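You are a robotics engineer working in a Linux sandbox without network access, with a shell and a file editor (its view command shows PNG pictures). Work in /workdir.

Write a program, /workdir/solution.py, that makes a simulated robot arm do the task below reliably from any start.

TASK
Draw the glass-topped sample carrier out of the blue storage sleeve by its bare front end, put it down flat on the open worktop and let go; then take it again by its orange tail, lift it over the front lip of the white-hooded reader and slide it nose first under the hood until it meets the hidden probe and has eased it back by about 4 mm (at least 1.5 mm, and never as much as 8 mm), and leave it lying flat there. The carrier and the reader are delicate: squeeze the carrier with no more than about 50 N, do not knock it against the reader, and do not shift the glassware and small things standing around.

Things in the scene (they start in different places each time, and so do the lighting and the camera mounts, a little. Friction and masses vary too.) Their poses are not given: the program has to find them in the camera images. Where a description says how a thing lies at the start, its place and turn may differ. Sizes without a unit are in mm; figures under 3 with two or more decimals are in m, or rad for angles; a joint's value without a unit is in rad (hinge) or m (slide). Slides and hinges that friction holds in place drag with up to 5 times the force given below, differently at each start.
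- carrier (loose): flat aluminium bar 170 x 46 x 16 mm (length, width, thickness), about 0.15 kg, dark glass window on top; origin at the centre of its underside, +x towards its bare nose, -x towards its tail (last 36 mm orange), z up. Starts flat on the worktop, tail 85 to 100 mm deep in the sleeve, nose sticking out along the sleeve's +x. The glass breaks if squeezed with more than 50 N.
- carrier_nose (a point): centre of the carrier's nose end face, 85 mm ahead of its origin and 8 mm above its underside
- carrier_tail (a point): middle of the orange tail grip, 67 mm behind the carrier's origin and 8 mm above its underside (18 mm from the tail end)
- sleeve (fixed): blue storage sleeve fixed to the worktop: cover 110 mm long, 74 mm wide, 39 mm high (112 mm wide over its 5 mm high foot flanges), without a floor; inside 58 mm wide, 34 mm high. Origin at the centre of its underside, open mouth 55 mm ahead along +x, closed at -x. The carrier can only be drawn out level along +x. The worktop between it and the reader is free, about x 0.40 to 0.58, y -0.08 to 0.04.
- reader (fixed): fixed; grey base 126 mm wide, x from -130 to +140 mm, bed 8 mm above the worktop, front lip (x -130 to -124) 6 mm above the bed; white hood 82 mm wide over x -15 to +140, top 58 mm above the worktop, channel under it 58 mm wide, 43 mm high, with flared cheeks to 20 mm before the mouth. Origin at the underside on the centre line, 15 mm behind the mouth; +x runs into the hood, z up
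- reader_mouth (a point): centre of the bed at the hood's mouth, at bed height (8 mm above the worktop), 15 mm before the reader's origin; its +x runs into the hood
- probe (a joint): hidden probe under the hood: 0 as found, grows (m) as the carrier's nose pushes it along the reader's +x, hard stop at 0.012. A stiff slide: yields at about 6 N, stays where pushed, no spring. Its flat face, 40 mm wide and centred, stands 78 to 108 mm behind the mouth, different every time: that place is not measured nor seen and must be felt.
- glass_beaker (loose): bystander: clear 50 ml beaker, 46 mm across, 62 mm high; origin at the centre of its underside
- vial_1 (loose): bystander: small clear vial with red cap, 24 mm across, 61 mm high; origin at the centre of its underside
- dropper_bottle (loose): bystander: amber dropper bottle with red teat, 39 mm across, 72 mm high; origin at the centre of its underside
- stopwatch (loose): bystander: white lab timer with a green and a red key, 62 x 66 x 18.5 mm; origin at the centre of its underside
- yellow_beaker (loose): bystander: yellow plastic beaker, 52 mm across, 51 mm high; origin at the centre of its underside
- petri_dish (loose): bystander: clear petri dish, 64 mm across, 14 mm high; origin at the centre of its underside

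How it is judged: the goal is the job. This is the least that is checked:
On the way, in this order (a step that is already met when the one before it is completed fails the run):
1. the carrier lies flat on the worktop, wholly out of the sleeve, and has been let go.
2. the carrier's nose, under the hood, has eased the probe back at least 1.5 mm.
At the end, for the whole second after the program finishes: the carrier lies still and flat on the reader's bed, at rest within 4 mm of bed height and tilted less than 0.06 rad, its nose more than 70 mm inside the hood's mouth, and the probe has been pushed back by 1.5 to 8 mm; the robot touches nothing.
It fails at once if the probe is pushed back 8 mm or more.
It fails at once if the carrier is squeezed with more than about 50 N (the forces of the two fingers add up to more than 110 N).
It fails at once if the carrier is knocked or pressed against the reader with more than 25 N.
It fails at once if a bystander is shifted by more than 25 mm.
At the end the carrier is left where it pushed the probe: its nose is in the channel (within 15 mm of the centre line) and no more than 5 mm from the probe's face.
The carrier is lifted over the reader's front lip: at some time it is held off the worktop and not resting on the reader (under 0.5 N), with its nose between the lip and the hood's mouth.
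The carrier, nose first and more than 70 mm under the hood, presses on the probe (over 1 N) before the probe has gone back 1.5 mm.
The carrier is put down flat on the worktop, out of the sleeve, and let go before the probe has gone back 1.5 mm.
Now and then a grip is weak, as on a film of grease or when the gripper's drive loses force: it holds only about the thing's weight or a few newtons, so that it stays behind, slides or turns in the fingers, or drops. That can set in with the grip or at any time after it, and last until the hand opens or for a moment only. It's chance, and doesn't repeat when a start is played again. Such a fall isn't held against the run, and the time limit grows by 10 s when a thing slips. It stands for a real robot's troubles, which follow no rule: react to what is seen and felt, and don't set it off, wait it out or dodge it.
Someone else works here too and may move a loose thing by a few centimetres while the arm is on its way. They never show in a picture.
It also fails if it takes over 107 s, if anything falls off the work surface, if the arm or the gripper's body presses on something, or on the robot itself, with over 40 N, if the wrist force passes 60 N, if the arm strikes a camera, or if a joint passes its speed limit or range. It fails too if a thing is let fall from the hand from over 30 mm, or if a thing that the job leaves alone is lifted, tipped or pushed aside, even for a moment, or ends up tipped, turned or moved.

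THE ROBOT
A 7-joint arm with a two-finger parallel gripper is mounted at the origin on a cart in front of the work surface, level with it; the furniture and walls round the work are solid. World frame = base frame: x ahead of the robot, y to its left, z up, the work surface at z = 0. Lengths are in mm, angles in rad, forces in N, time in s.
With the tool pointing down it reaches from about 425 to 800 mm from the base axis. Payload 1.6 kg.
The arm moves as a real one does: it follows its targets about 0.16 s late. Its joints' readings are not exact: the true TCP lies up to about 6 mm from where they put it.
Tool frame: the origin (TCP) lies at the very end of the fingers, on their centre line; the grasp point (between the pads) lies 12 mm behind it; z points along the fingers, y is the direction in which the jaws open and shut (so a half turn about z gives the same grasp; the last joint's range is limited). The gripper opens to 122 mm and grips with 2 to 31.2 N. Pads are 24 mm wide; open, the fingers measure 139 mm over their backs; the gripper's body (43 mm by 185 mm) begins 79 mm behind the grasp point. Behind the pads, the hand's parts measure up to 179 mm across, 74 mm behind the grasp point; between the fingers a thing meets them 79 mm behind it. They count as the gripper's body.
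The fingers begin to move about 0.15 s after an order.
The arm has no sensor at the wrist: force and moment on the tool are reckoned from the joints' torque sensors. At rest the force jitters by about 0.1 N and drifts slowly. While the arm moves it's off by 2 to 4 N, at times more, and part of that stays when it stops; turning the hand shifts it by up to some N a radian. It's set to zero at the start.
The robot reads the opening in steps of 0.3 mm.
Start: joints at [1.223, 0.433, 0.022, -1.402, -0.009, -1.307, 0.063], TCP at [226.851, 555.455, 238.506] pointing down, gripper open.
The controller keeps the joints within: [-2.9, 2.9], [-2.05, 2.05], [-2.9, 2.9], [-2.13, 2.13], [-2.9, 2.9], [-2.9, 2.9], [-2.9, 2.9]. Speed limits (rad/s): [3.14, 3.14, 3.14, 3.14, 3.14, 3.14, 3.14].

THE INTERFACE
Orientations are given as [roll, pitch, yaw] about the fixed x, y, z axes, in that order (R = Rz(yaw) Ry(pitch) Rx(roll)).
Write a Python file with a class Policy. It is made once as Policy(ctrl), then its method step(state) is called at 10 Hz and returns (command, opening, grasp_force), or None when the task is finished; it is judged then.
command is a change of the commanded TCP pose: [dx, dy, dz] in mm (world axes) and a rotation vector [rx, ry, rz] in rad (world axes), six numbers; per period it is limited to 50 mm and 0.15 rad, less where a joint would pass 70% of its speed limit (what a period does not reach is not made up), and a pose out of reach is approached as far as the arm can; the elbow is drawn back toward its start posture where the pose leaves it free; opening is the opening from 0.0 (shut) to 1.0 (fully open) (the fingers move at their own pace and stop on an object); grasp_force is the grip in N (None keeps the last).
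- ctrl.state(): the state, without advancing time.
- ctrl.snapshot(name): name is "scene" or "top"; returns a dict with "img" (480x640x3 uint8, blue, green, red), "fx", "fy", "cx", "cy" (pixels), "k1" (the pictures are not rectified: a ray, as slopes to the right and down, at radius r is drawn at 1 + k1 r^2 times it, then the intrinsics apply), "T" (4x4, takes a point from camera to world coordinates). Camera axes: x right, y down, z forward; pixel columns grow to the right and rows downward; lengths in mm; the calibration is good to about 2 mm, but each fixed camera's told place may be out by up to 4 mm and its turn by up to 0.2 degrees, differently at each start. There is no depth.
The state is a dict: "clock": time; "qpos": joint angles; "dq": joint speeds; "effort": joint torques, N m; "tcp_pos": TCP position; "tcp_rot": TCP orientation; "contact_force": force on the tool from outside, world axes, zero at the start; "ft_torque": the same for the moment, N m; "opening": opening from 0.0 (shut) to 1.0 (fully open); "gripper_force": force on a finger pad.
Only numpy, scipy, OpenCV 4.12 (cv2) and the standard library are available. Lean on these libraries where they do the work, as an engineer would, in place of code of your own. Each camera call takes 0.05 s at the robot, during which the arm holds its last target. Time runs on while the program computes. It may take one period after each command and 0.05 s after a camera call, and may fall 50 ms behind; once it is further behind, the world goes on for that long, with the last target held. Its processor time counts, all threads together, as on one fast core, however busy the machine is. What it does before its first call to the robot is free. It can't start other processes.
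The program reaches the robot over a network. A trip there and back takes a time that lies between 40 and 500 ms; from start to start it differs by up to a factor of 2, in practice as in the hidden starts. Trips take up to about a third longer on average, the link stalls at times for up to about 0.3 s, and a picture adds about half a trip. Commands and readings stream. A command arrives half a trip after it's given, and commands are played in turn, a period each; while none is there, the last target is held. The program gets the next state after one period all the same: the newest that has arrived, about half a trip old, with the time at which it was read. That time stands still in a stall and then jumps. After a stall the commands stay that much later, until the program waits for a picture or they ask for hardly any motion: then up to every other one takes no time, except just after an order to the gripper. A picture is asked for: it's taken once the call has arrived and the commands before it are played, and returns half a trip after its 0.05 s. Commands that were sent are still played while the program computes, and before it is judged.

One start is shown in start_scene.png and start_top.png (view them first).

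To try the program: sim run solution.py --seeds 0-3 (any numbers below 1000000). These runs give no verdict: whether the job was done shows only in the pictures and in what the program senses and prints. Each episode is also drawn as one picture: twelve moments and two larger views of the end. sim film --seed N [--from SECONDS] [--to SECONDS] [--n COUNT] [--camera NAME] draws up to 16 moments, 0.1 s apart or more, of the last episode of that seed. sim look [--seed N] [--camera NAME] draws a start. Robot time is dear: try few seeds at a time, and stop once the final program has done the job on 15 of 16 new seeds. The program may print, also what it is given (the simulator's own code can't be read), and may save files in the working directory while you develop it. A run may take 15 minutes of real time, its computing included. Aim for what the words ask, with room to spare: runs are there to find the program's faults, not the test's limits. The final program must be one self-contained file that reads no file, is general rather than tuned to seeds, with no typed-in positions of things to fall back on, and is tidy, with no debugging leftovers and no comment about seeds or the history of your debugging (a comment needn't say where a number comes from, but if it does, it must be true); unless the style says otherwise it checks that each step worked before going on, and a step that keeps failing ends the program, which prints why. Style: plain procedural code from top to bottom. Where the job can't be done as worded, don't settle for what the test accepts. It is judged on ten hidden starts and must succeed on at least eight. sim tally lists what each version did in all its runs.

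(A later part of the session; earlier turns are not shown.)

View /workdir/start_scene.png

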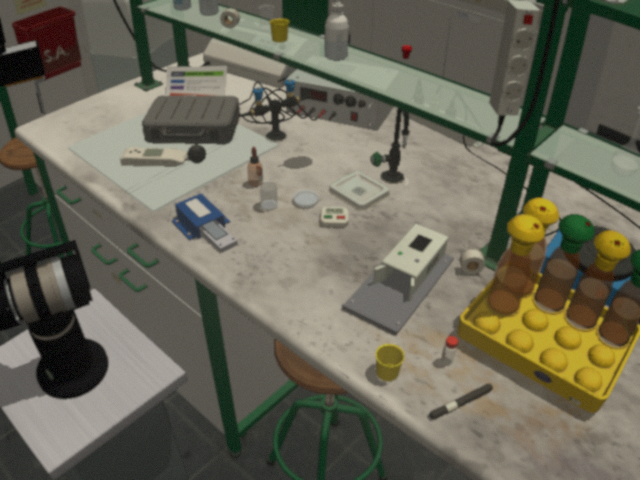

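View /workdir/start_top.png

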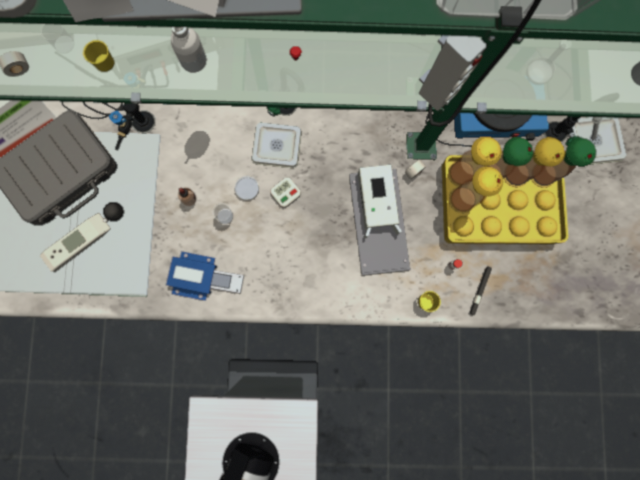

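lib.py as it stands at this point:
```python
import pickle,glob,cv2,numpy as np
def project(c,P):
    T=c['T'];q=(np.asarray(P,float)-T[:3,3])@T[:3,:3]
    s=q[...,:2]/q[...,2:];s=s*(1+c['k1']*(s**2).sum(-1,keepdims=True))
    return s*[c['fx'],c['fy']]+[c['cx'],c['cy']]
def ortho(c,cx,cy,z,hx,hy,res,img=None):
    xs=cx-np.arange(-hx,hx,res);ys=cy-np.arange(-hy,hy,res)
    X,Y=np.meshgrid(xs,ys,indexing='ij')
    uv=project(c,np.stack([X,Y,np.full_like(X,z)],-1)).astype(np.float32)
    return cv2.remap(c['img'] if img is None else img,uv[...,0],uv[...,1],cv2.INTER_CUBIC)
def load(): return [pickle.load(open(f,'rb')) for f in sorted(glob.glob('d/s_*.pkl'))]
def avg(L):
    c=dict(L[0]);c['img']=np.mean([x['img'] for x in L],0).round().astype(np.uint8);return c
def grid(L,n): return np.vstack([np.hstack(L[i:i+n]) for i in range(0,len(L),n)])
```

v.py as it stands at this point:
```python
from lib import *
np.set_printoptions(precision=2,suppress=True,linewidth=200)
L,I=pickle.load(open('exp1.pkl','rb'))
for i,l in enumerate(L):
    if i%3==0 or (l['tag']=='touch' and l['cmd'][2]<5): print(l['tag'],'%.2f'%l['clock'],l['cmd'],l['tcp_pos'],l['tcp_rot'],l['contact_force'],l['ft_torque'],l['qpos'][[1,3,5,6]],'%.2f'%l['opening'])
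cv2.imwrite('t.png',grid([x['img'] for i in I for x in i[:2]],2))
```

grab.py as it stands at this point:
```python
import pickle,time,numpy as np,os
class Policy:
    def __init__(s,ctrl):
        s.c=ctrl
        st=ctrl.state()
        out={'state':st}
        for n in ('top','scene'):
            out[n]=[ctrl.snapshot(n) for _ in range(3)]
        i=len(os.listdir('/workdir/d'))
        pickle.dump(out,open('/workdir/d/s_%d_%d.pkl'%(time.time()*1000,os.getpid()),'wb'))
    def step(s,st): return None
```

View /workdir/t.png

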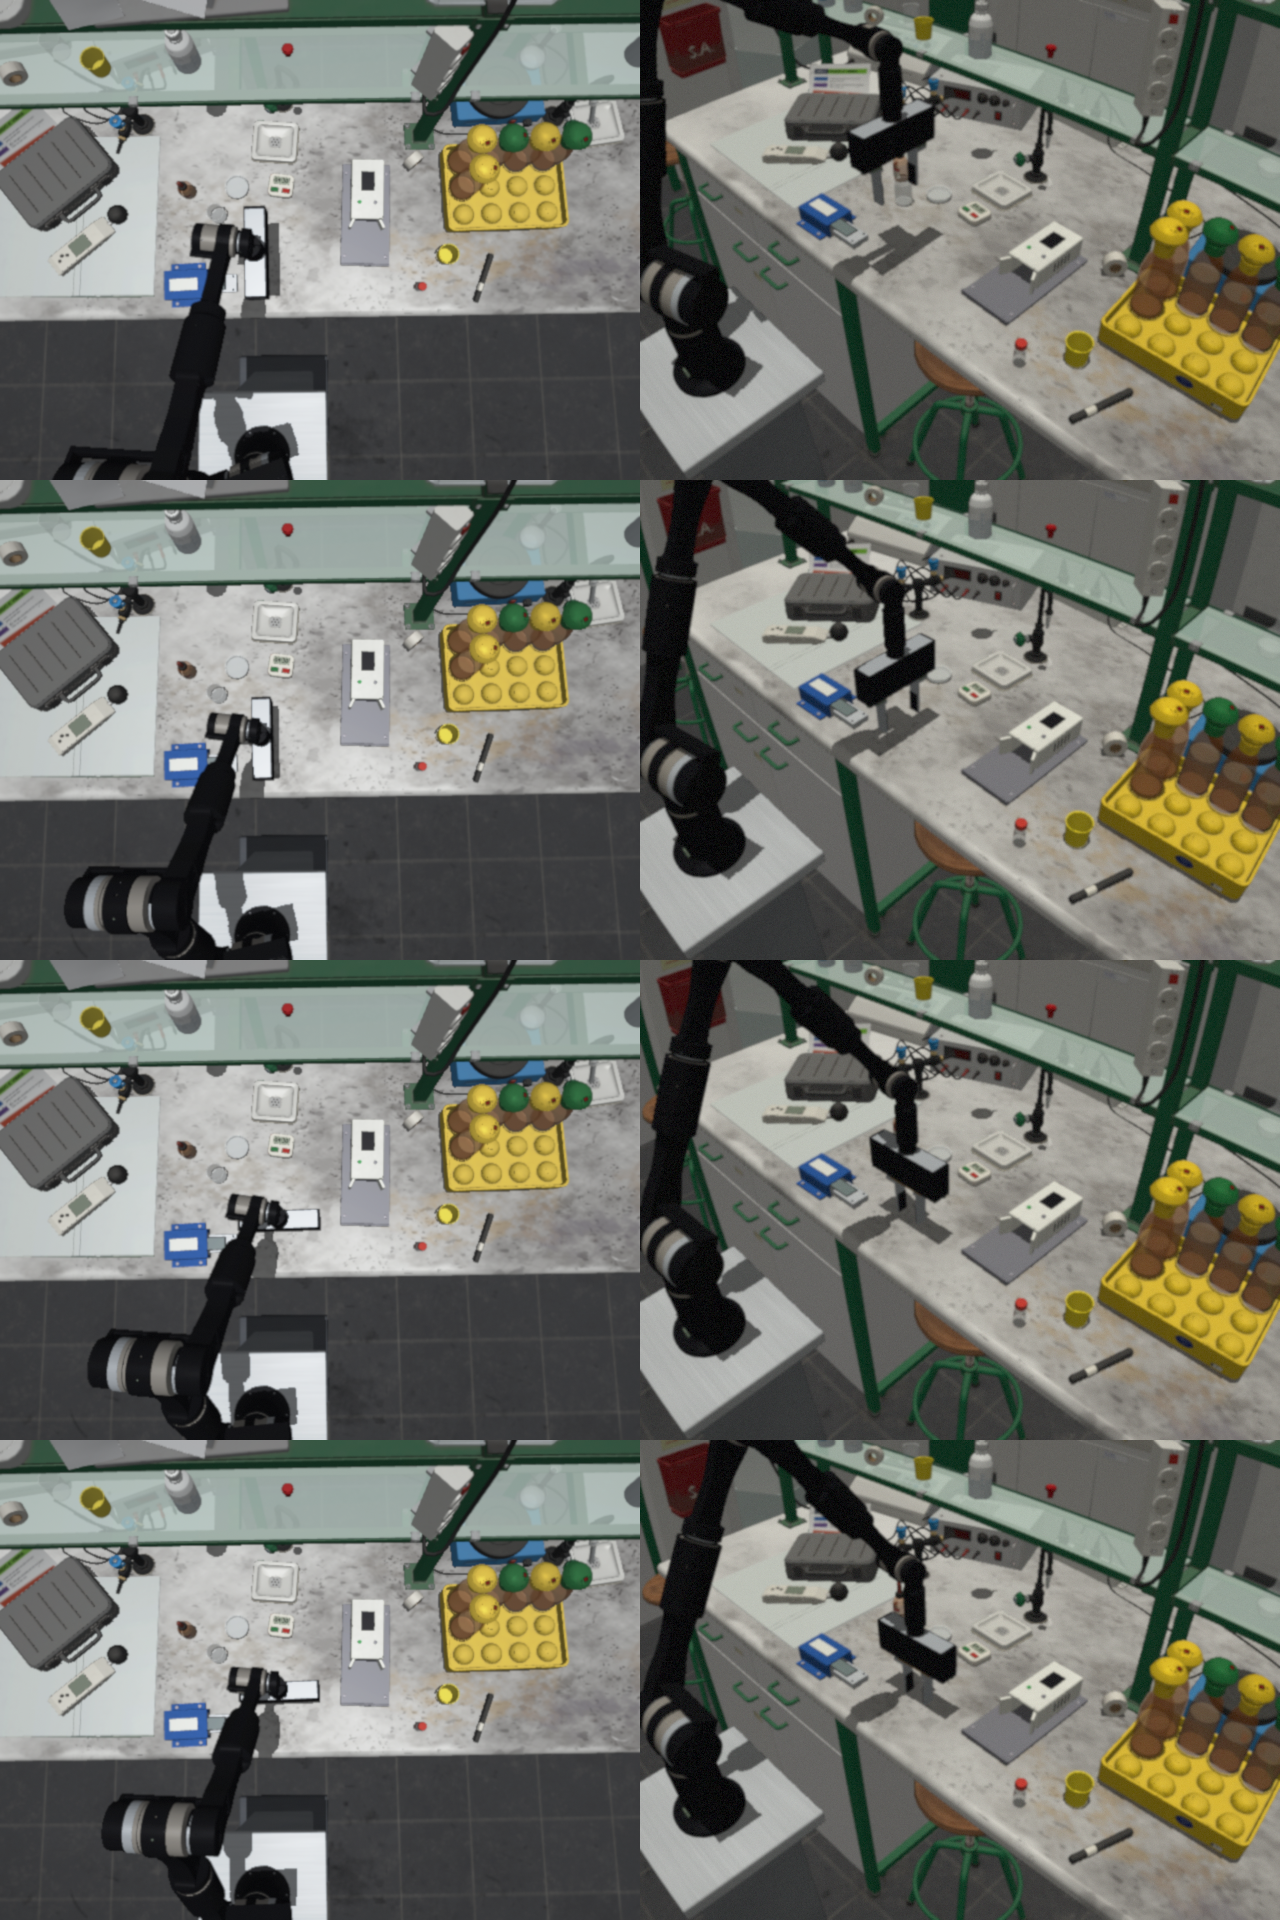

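```bash
cd /workdir; cat > v.py <<'E'
from lib import *
from scipy.spatial.transform import Rotation as Ro
L,I=pickle.load(open('exp1.pkl','rb'))
out=[]
for t,s,st in I[:3]:
  R=Ro.from_euler('xyz',st['tcp_rot']).as_matrix();p=st['tcp_pos']
  for c in (t,s):
    u=project(c,p+[0,0,90]).astype(int);k=5
    im=c['img'][u[1]-70:u[1]+70,u[0]-80:u[0]+80];im=(255*(im/255)**.7).astype(np.uint8)
    im=cv2.resize(im,None,fx=k,fy=k,interpolation=cv2.INTER_CUBIC)
    def pt(q,col): cv2.circle(im,tuple(((project(c,p+R@q)-u+[80.5,70.5])*k-.5).round().astype(int)),2,col,-1)
    for x in(-21.5,21.5):
      for y in(-92.5,92.5):
        pt([x,y,-91],(0,0,255));pt([x,y,-160],(0,255,0))
    for x in(-12,12):
      for y in(-1,1): pt([x,y*61*st['opening'],0],(255,0,0))
    out.append(im)
cv2.imwrite('t.png',grid(out,2))
E
python3 v.py
```

View /workdir/t.png

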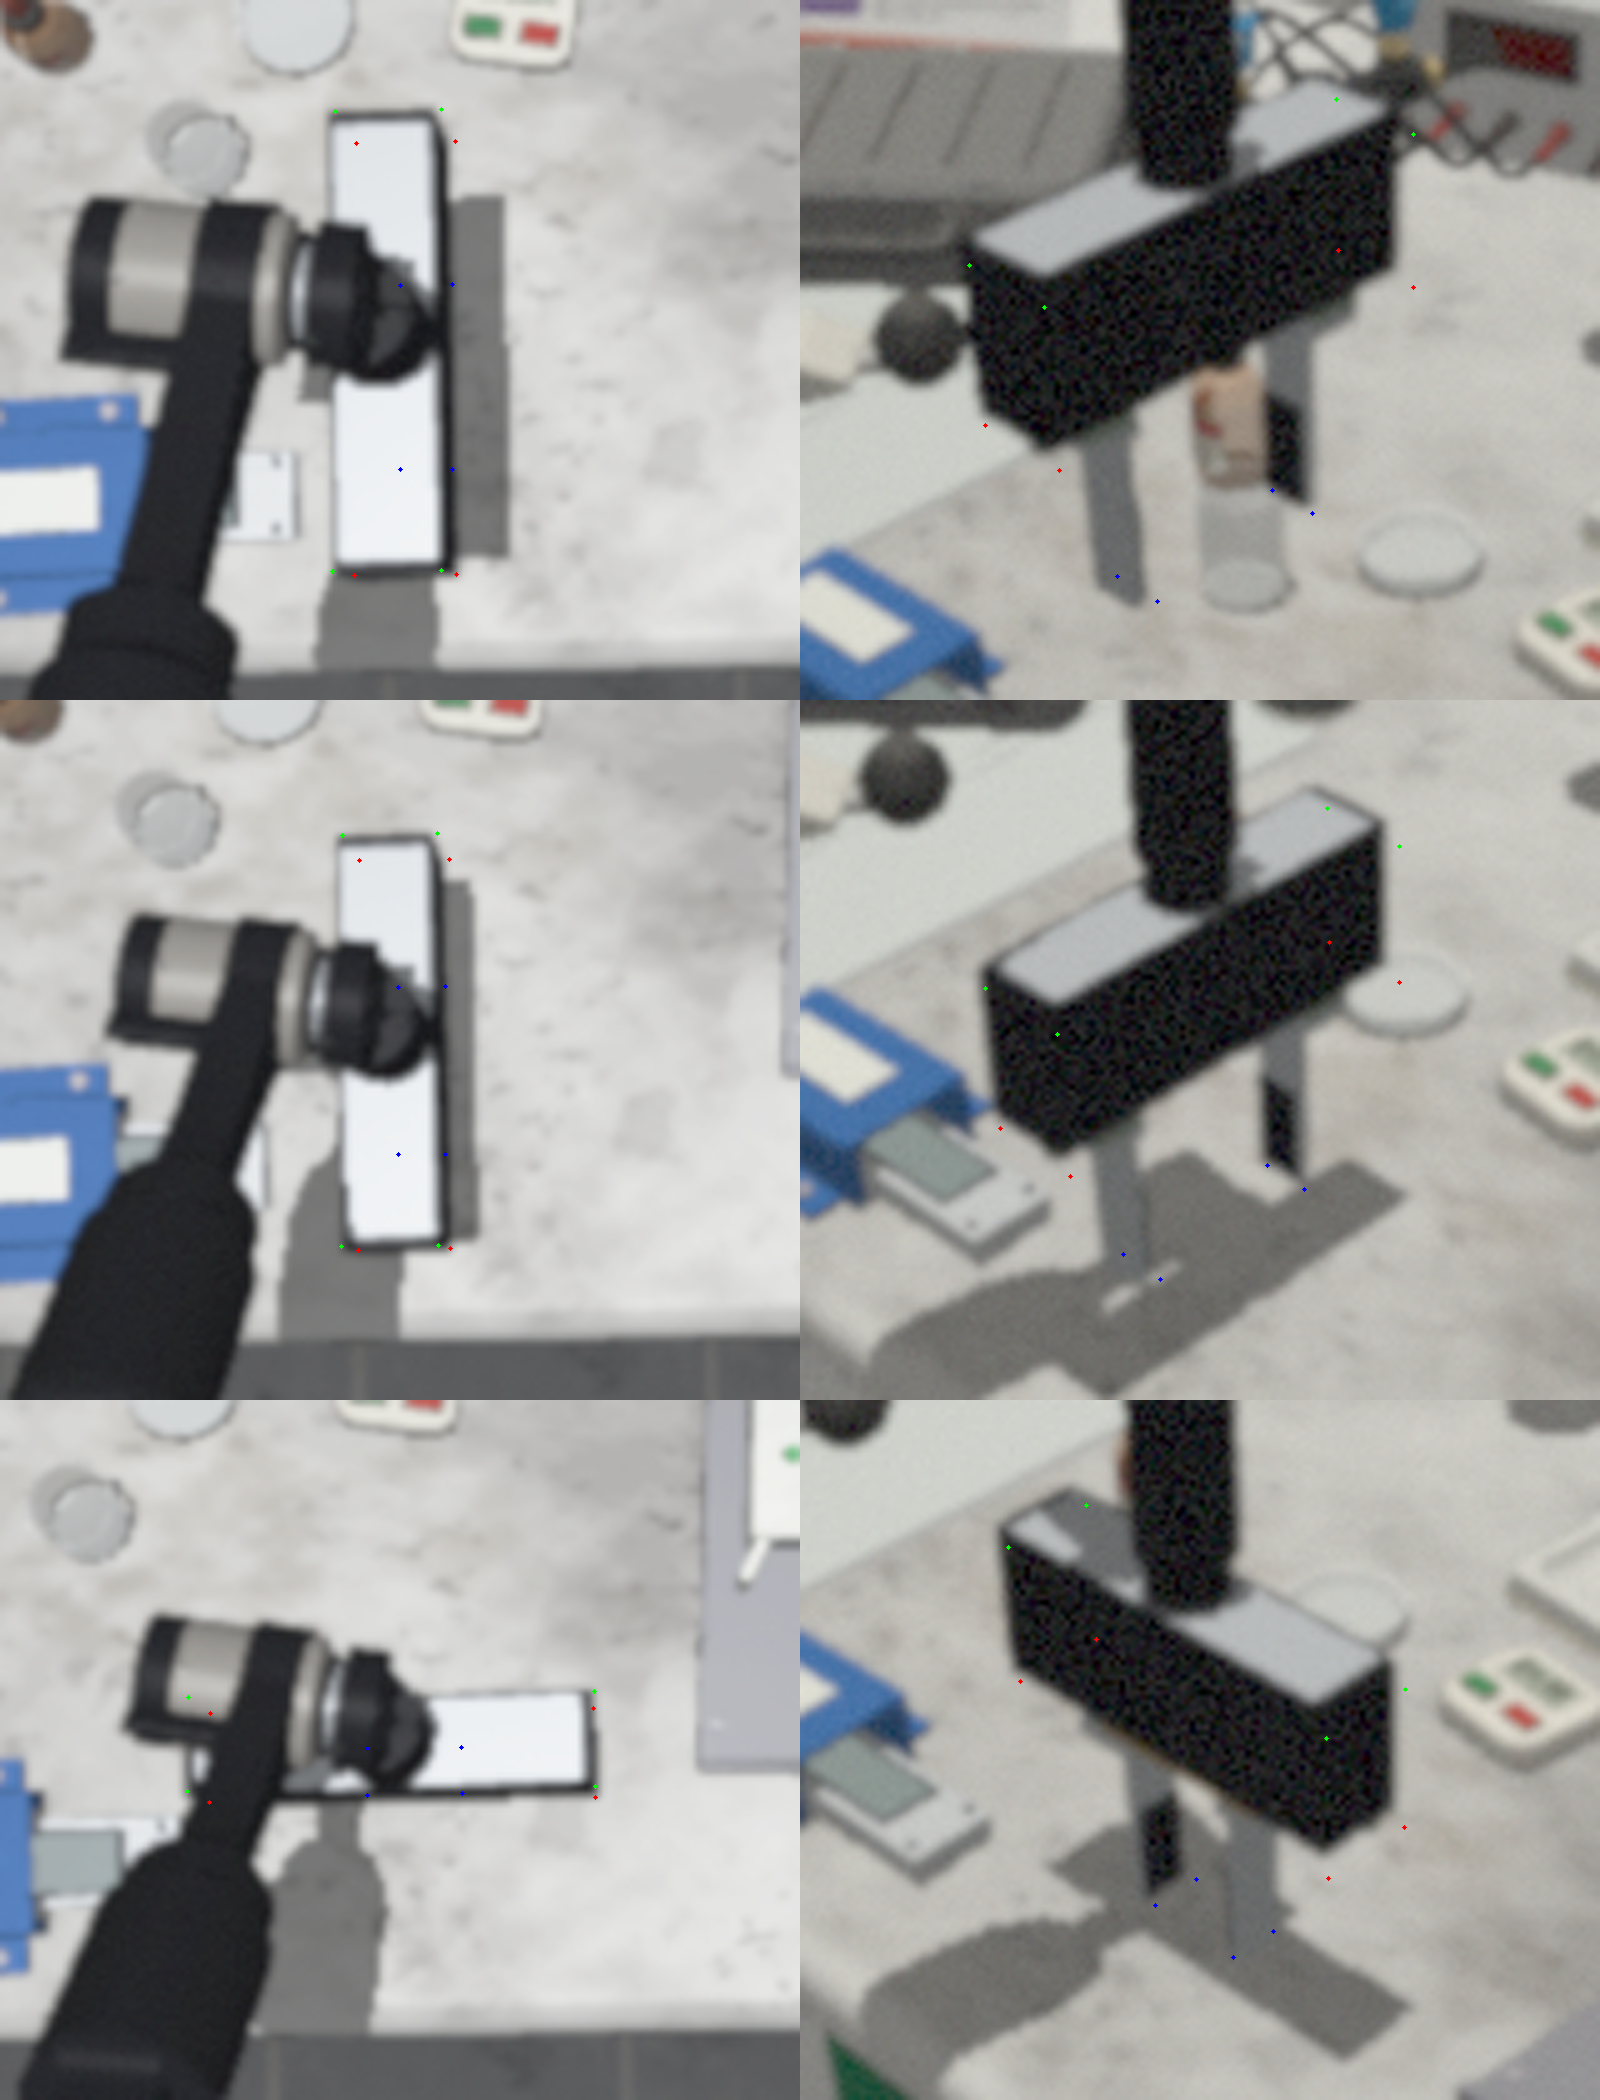

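```bash
cd /workdir; sed -i 's/range(3)/range(1)/' grab.py; sim run grab.py --seeds 12-39 | tail -1; cat > v.py <<'E'
from lib import *
D=load();o=[]
for d in D:
    im=ortho(d['top'][0],540,-90,10,210,360,2.)
    f=lambda x,y:(int((270-y)/2),int((750-x)/2))
    cv2.rectangle(im,f(580,40),f(400,-80),(0,0,255),1)
    o.append(im)
cv2.imwrite('t.png',grid(o,5))
E
python3 v.py
```

View /workdir/t.png

```text
28 run
```

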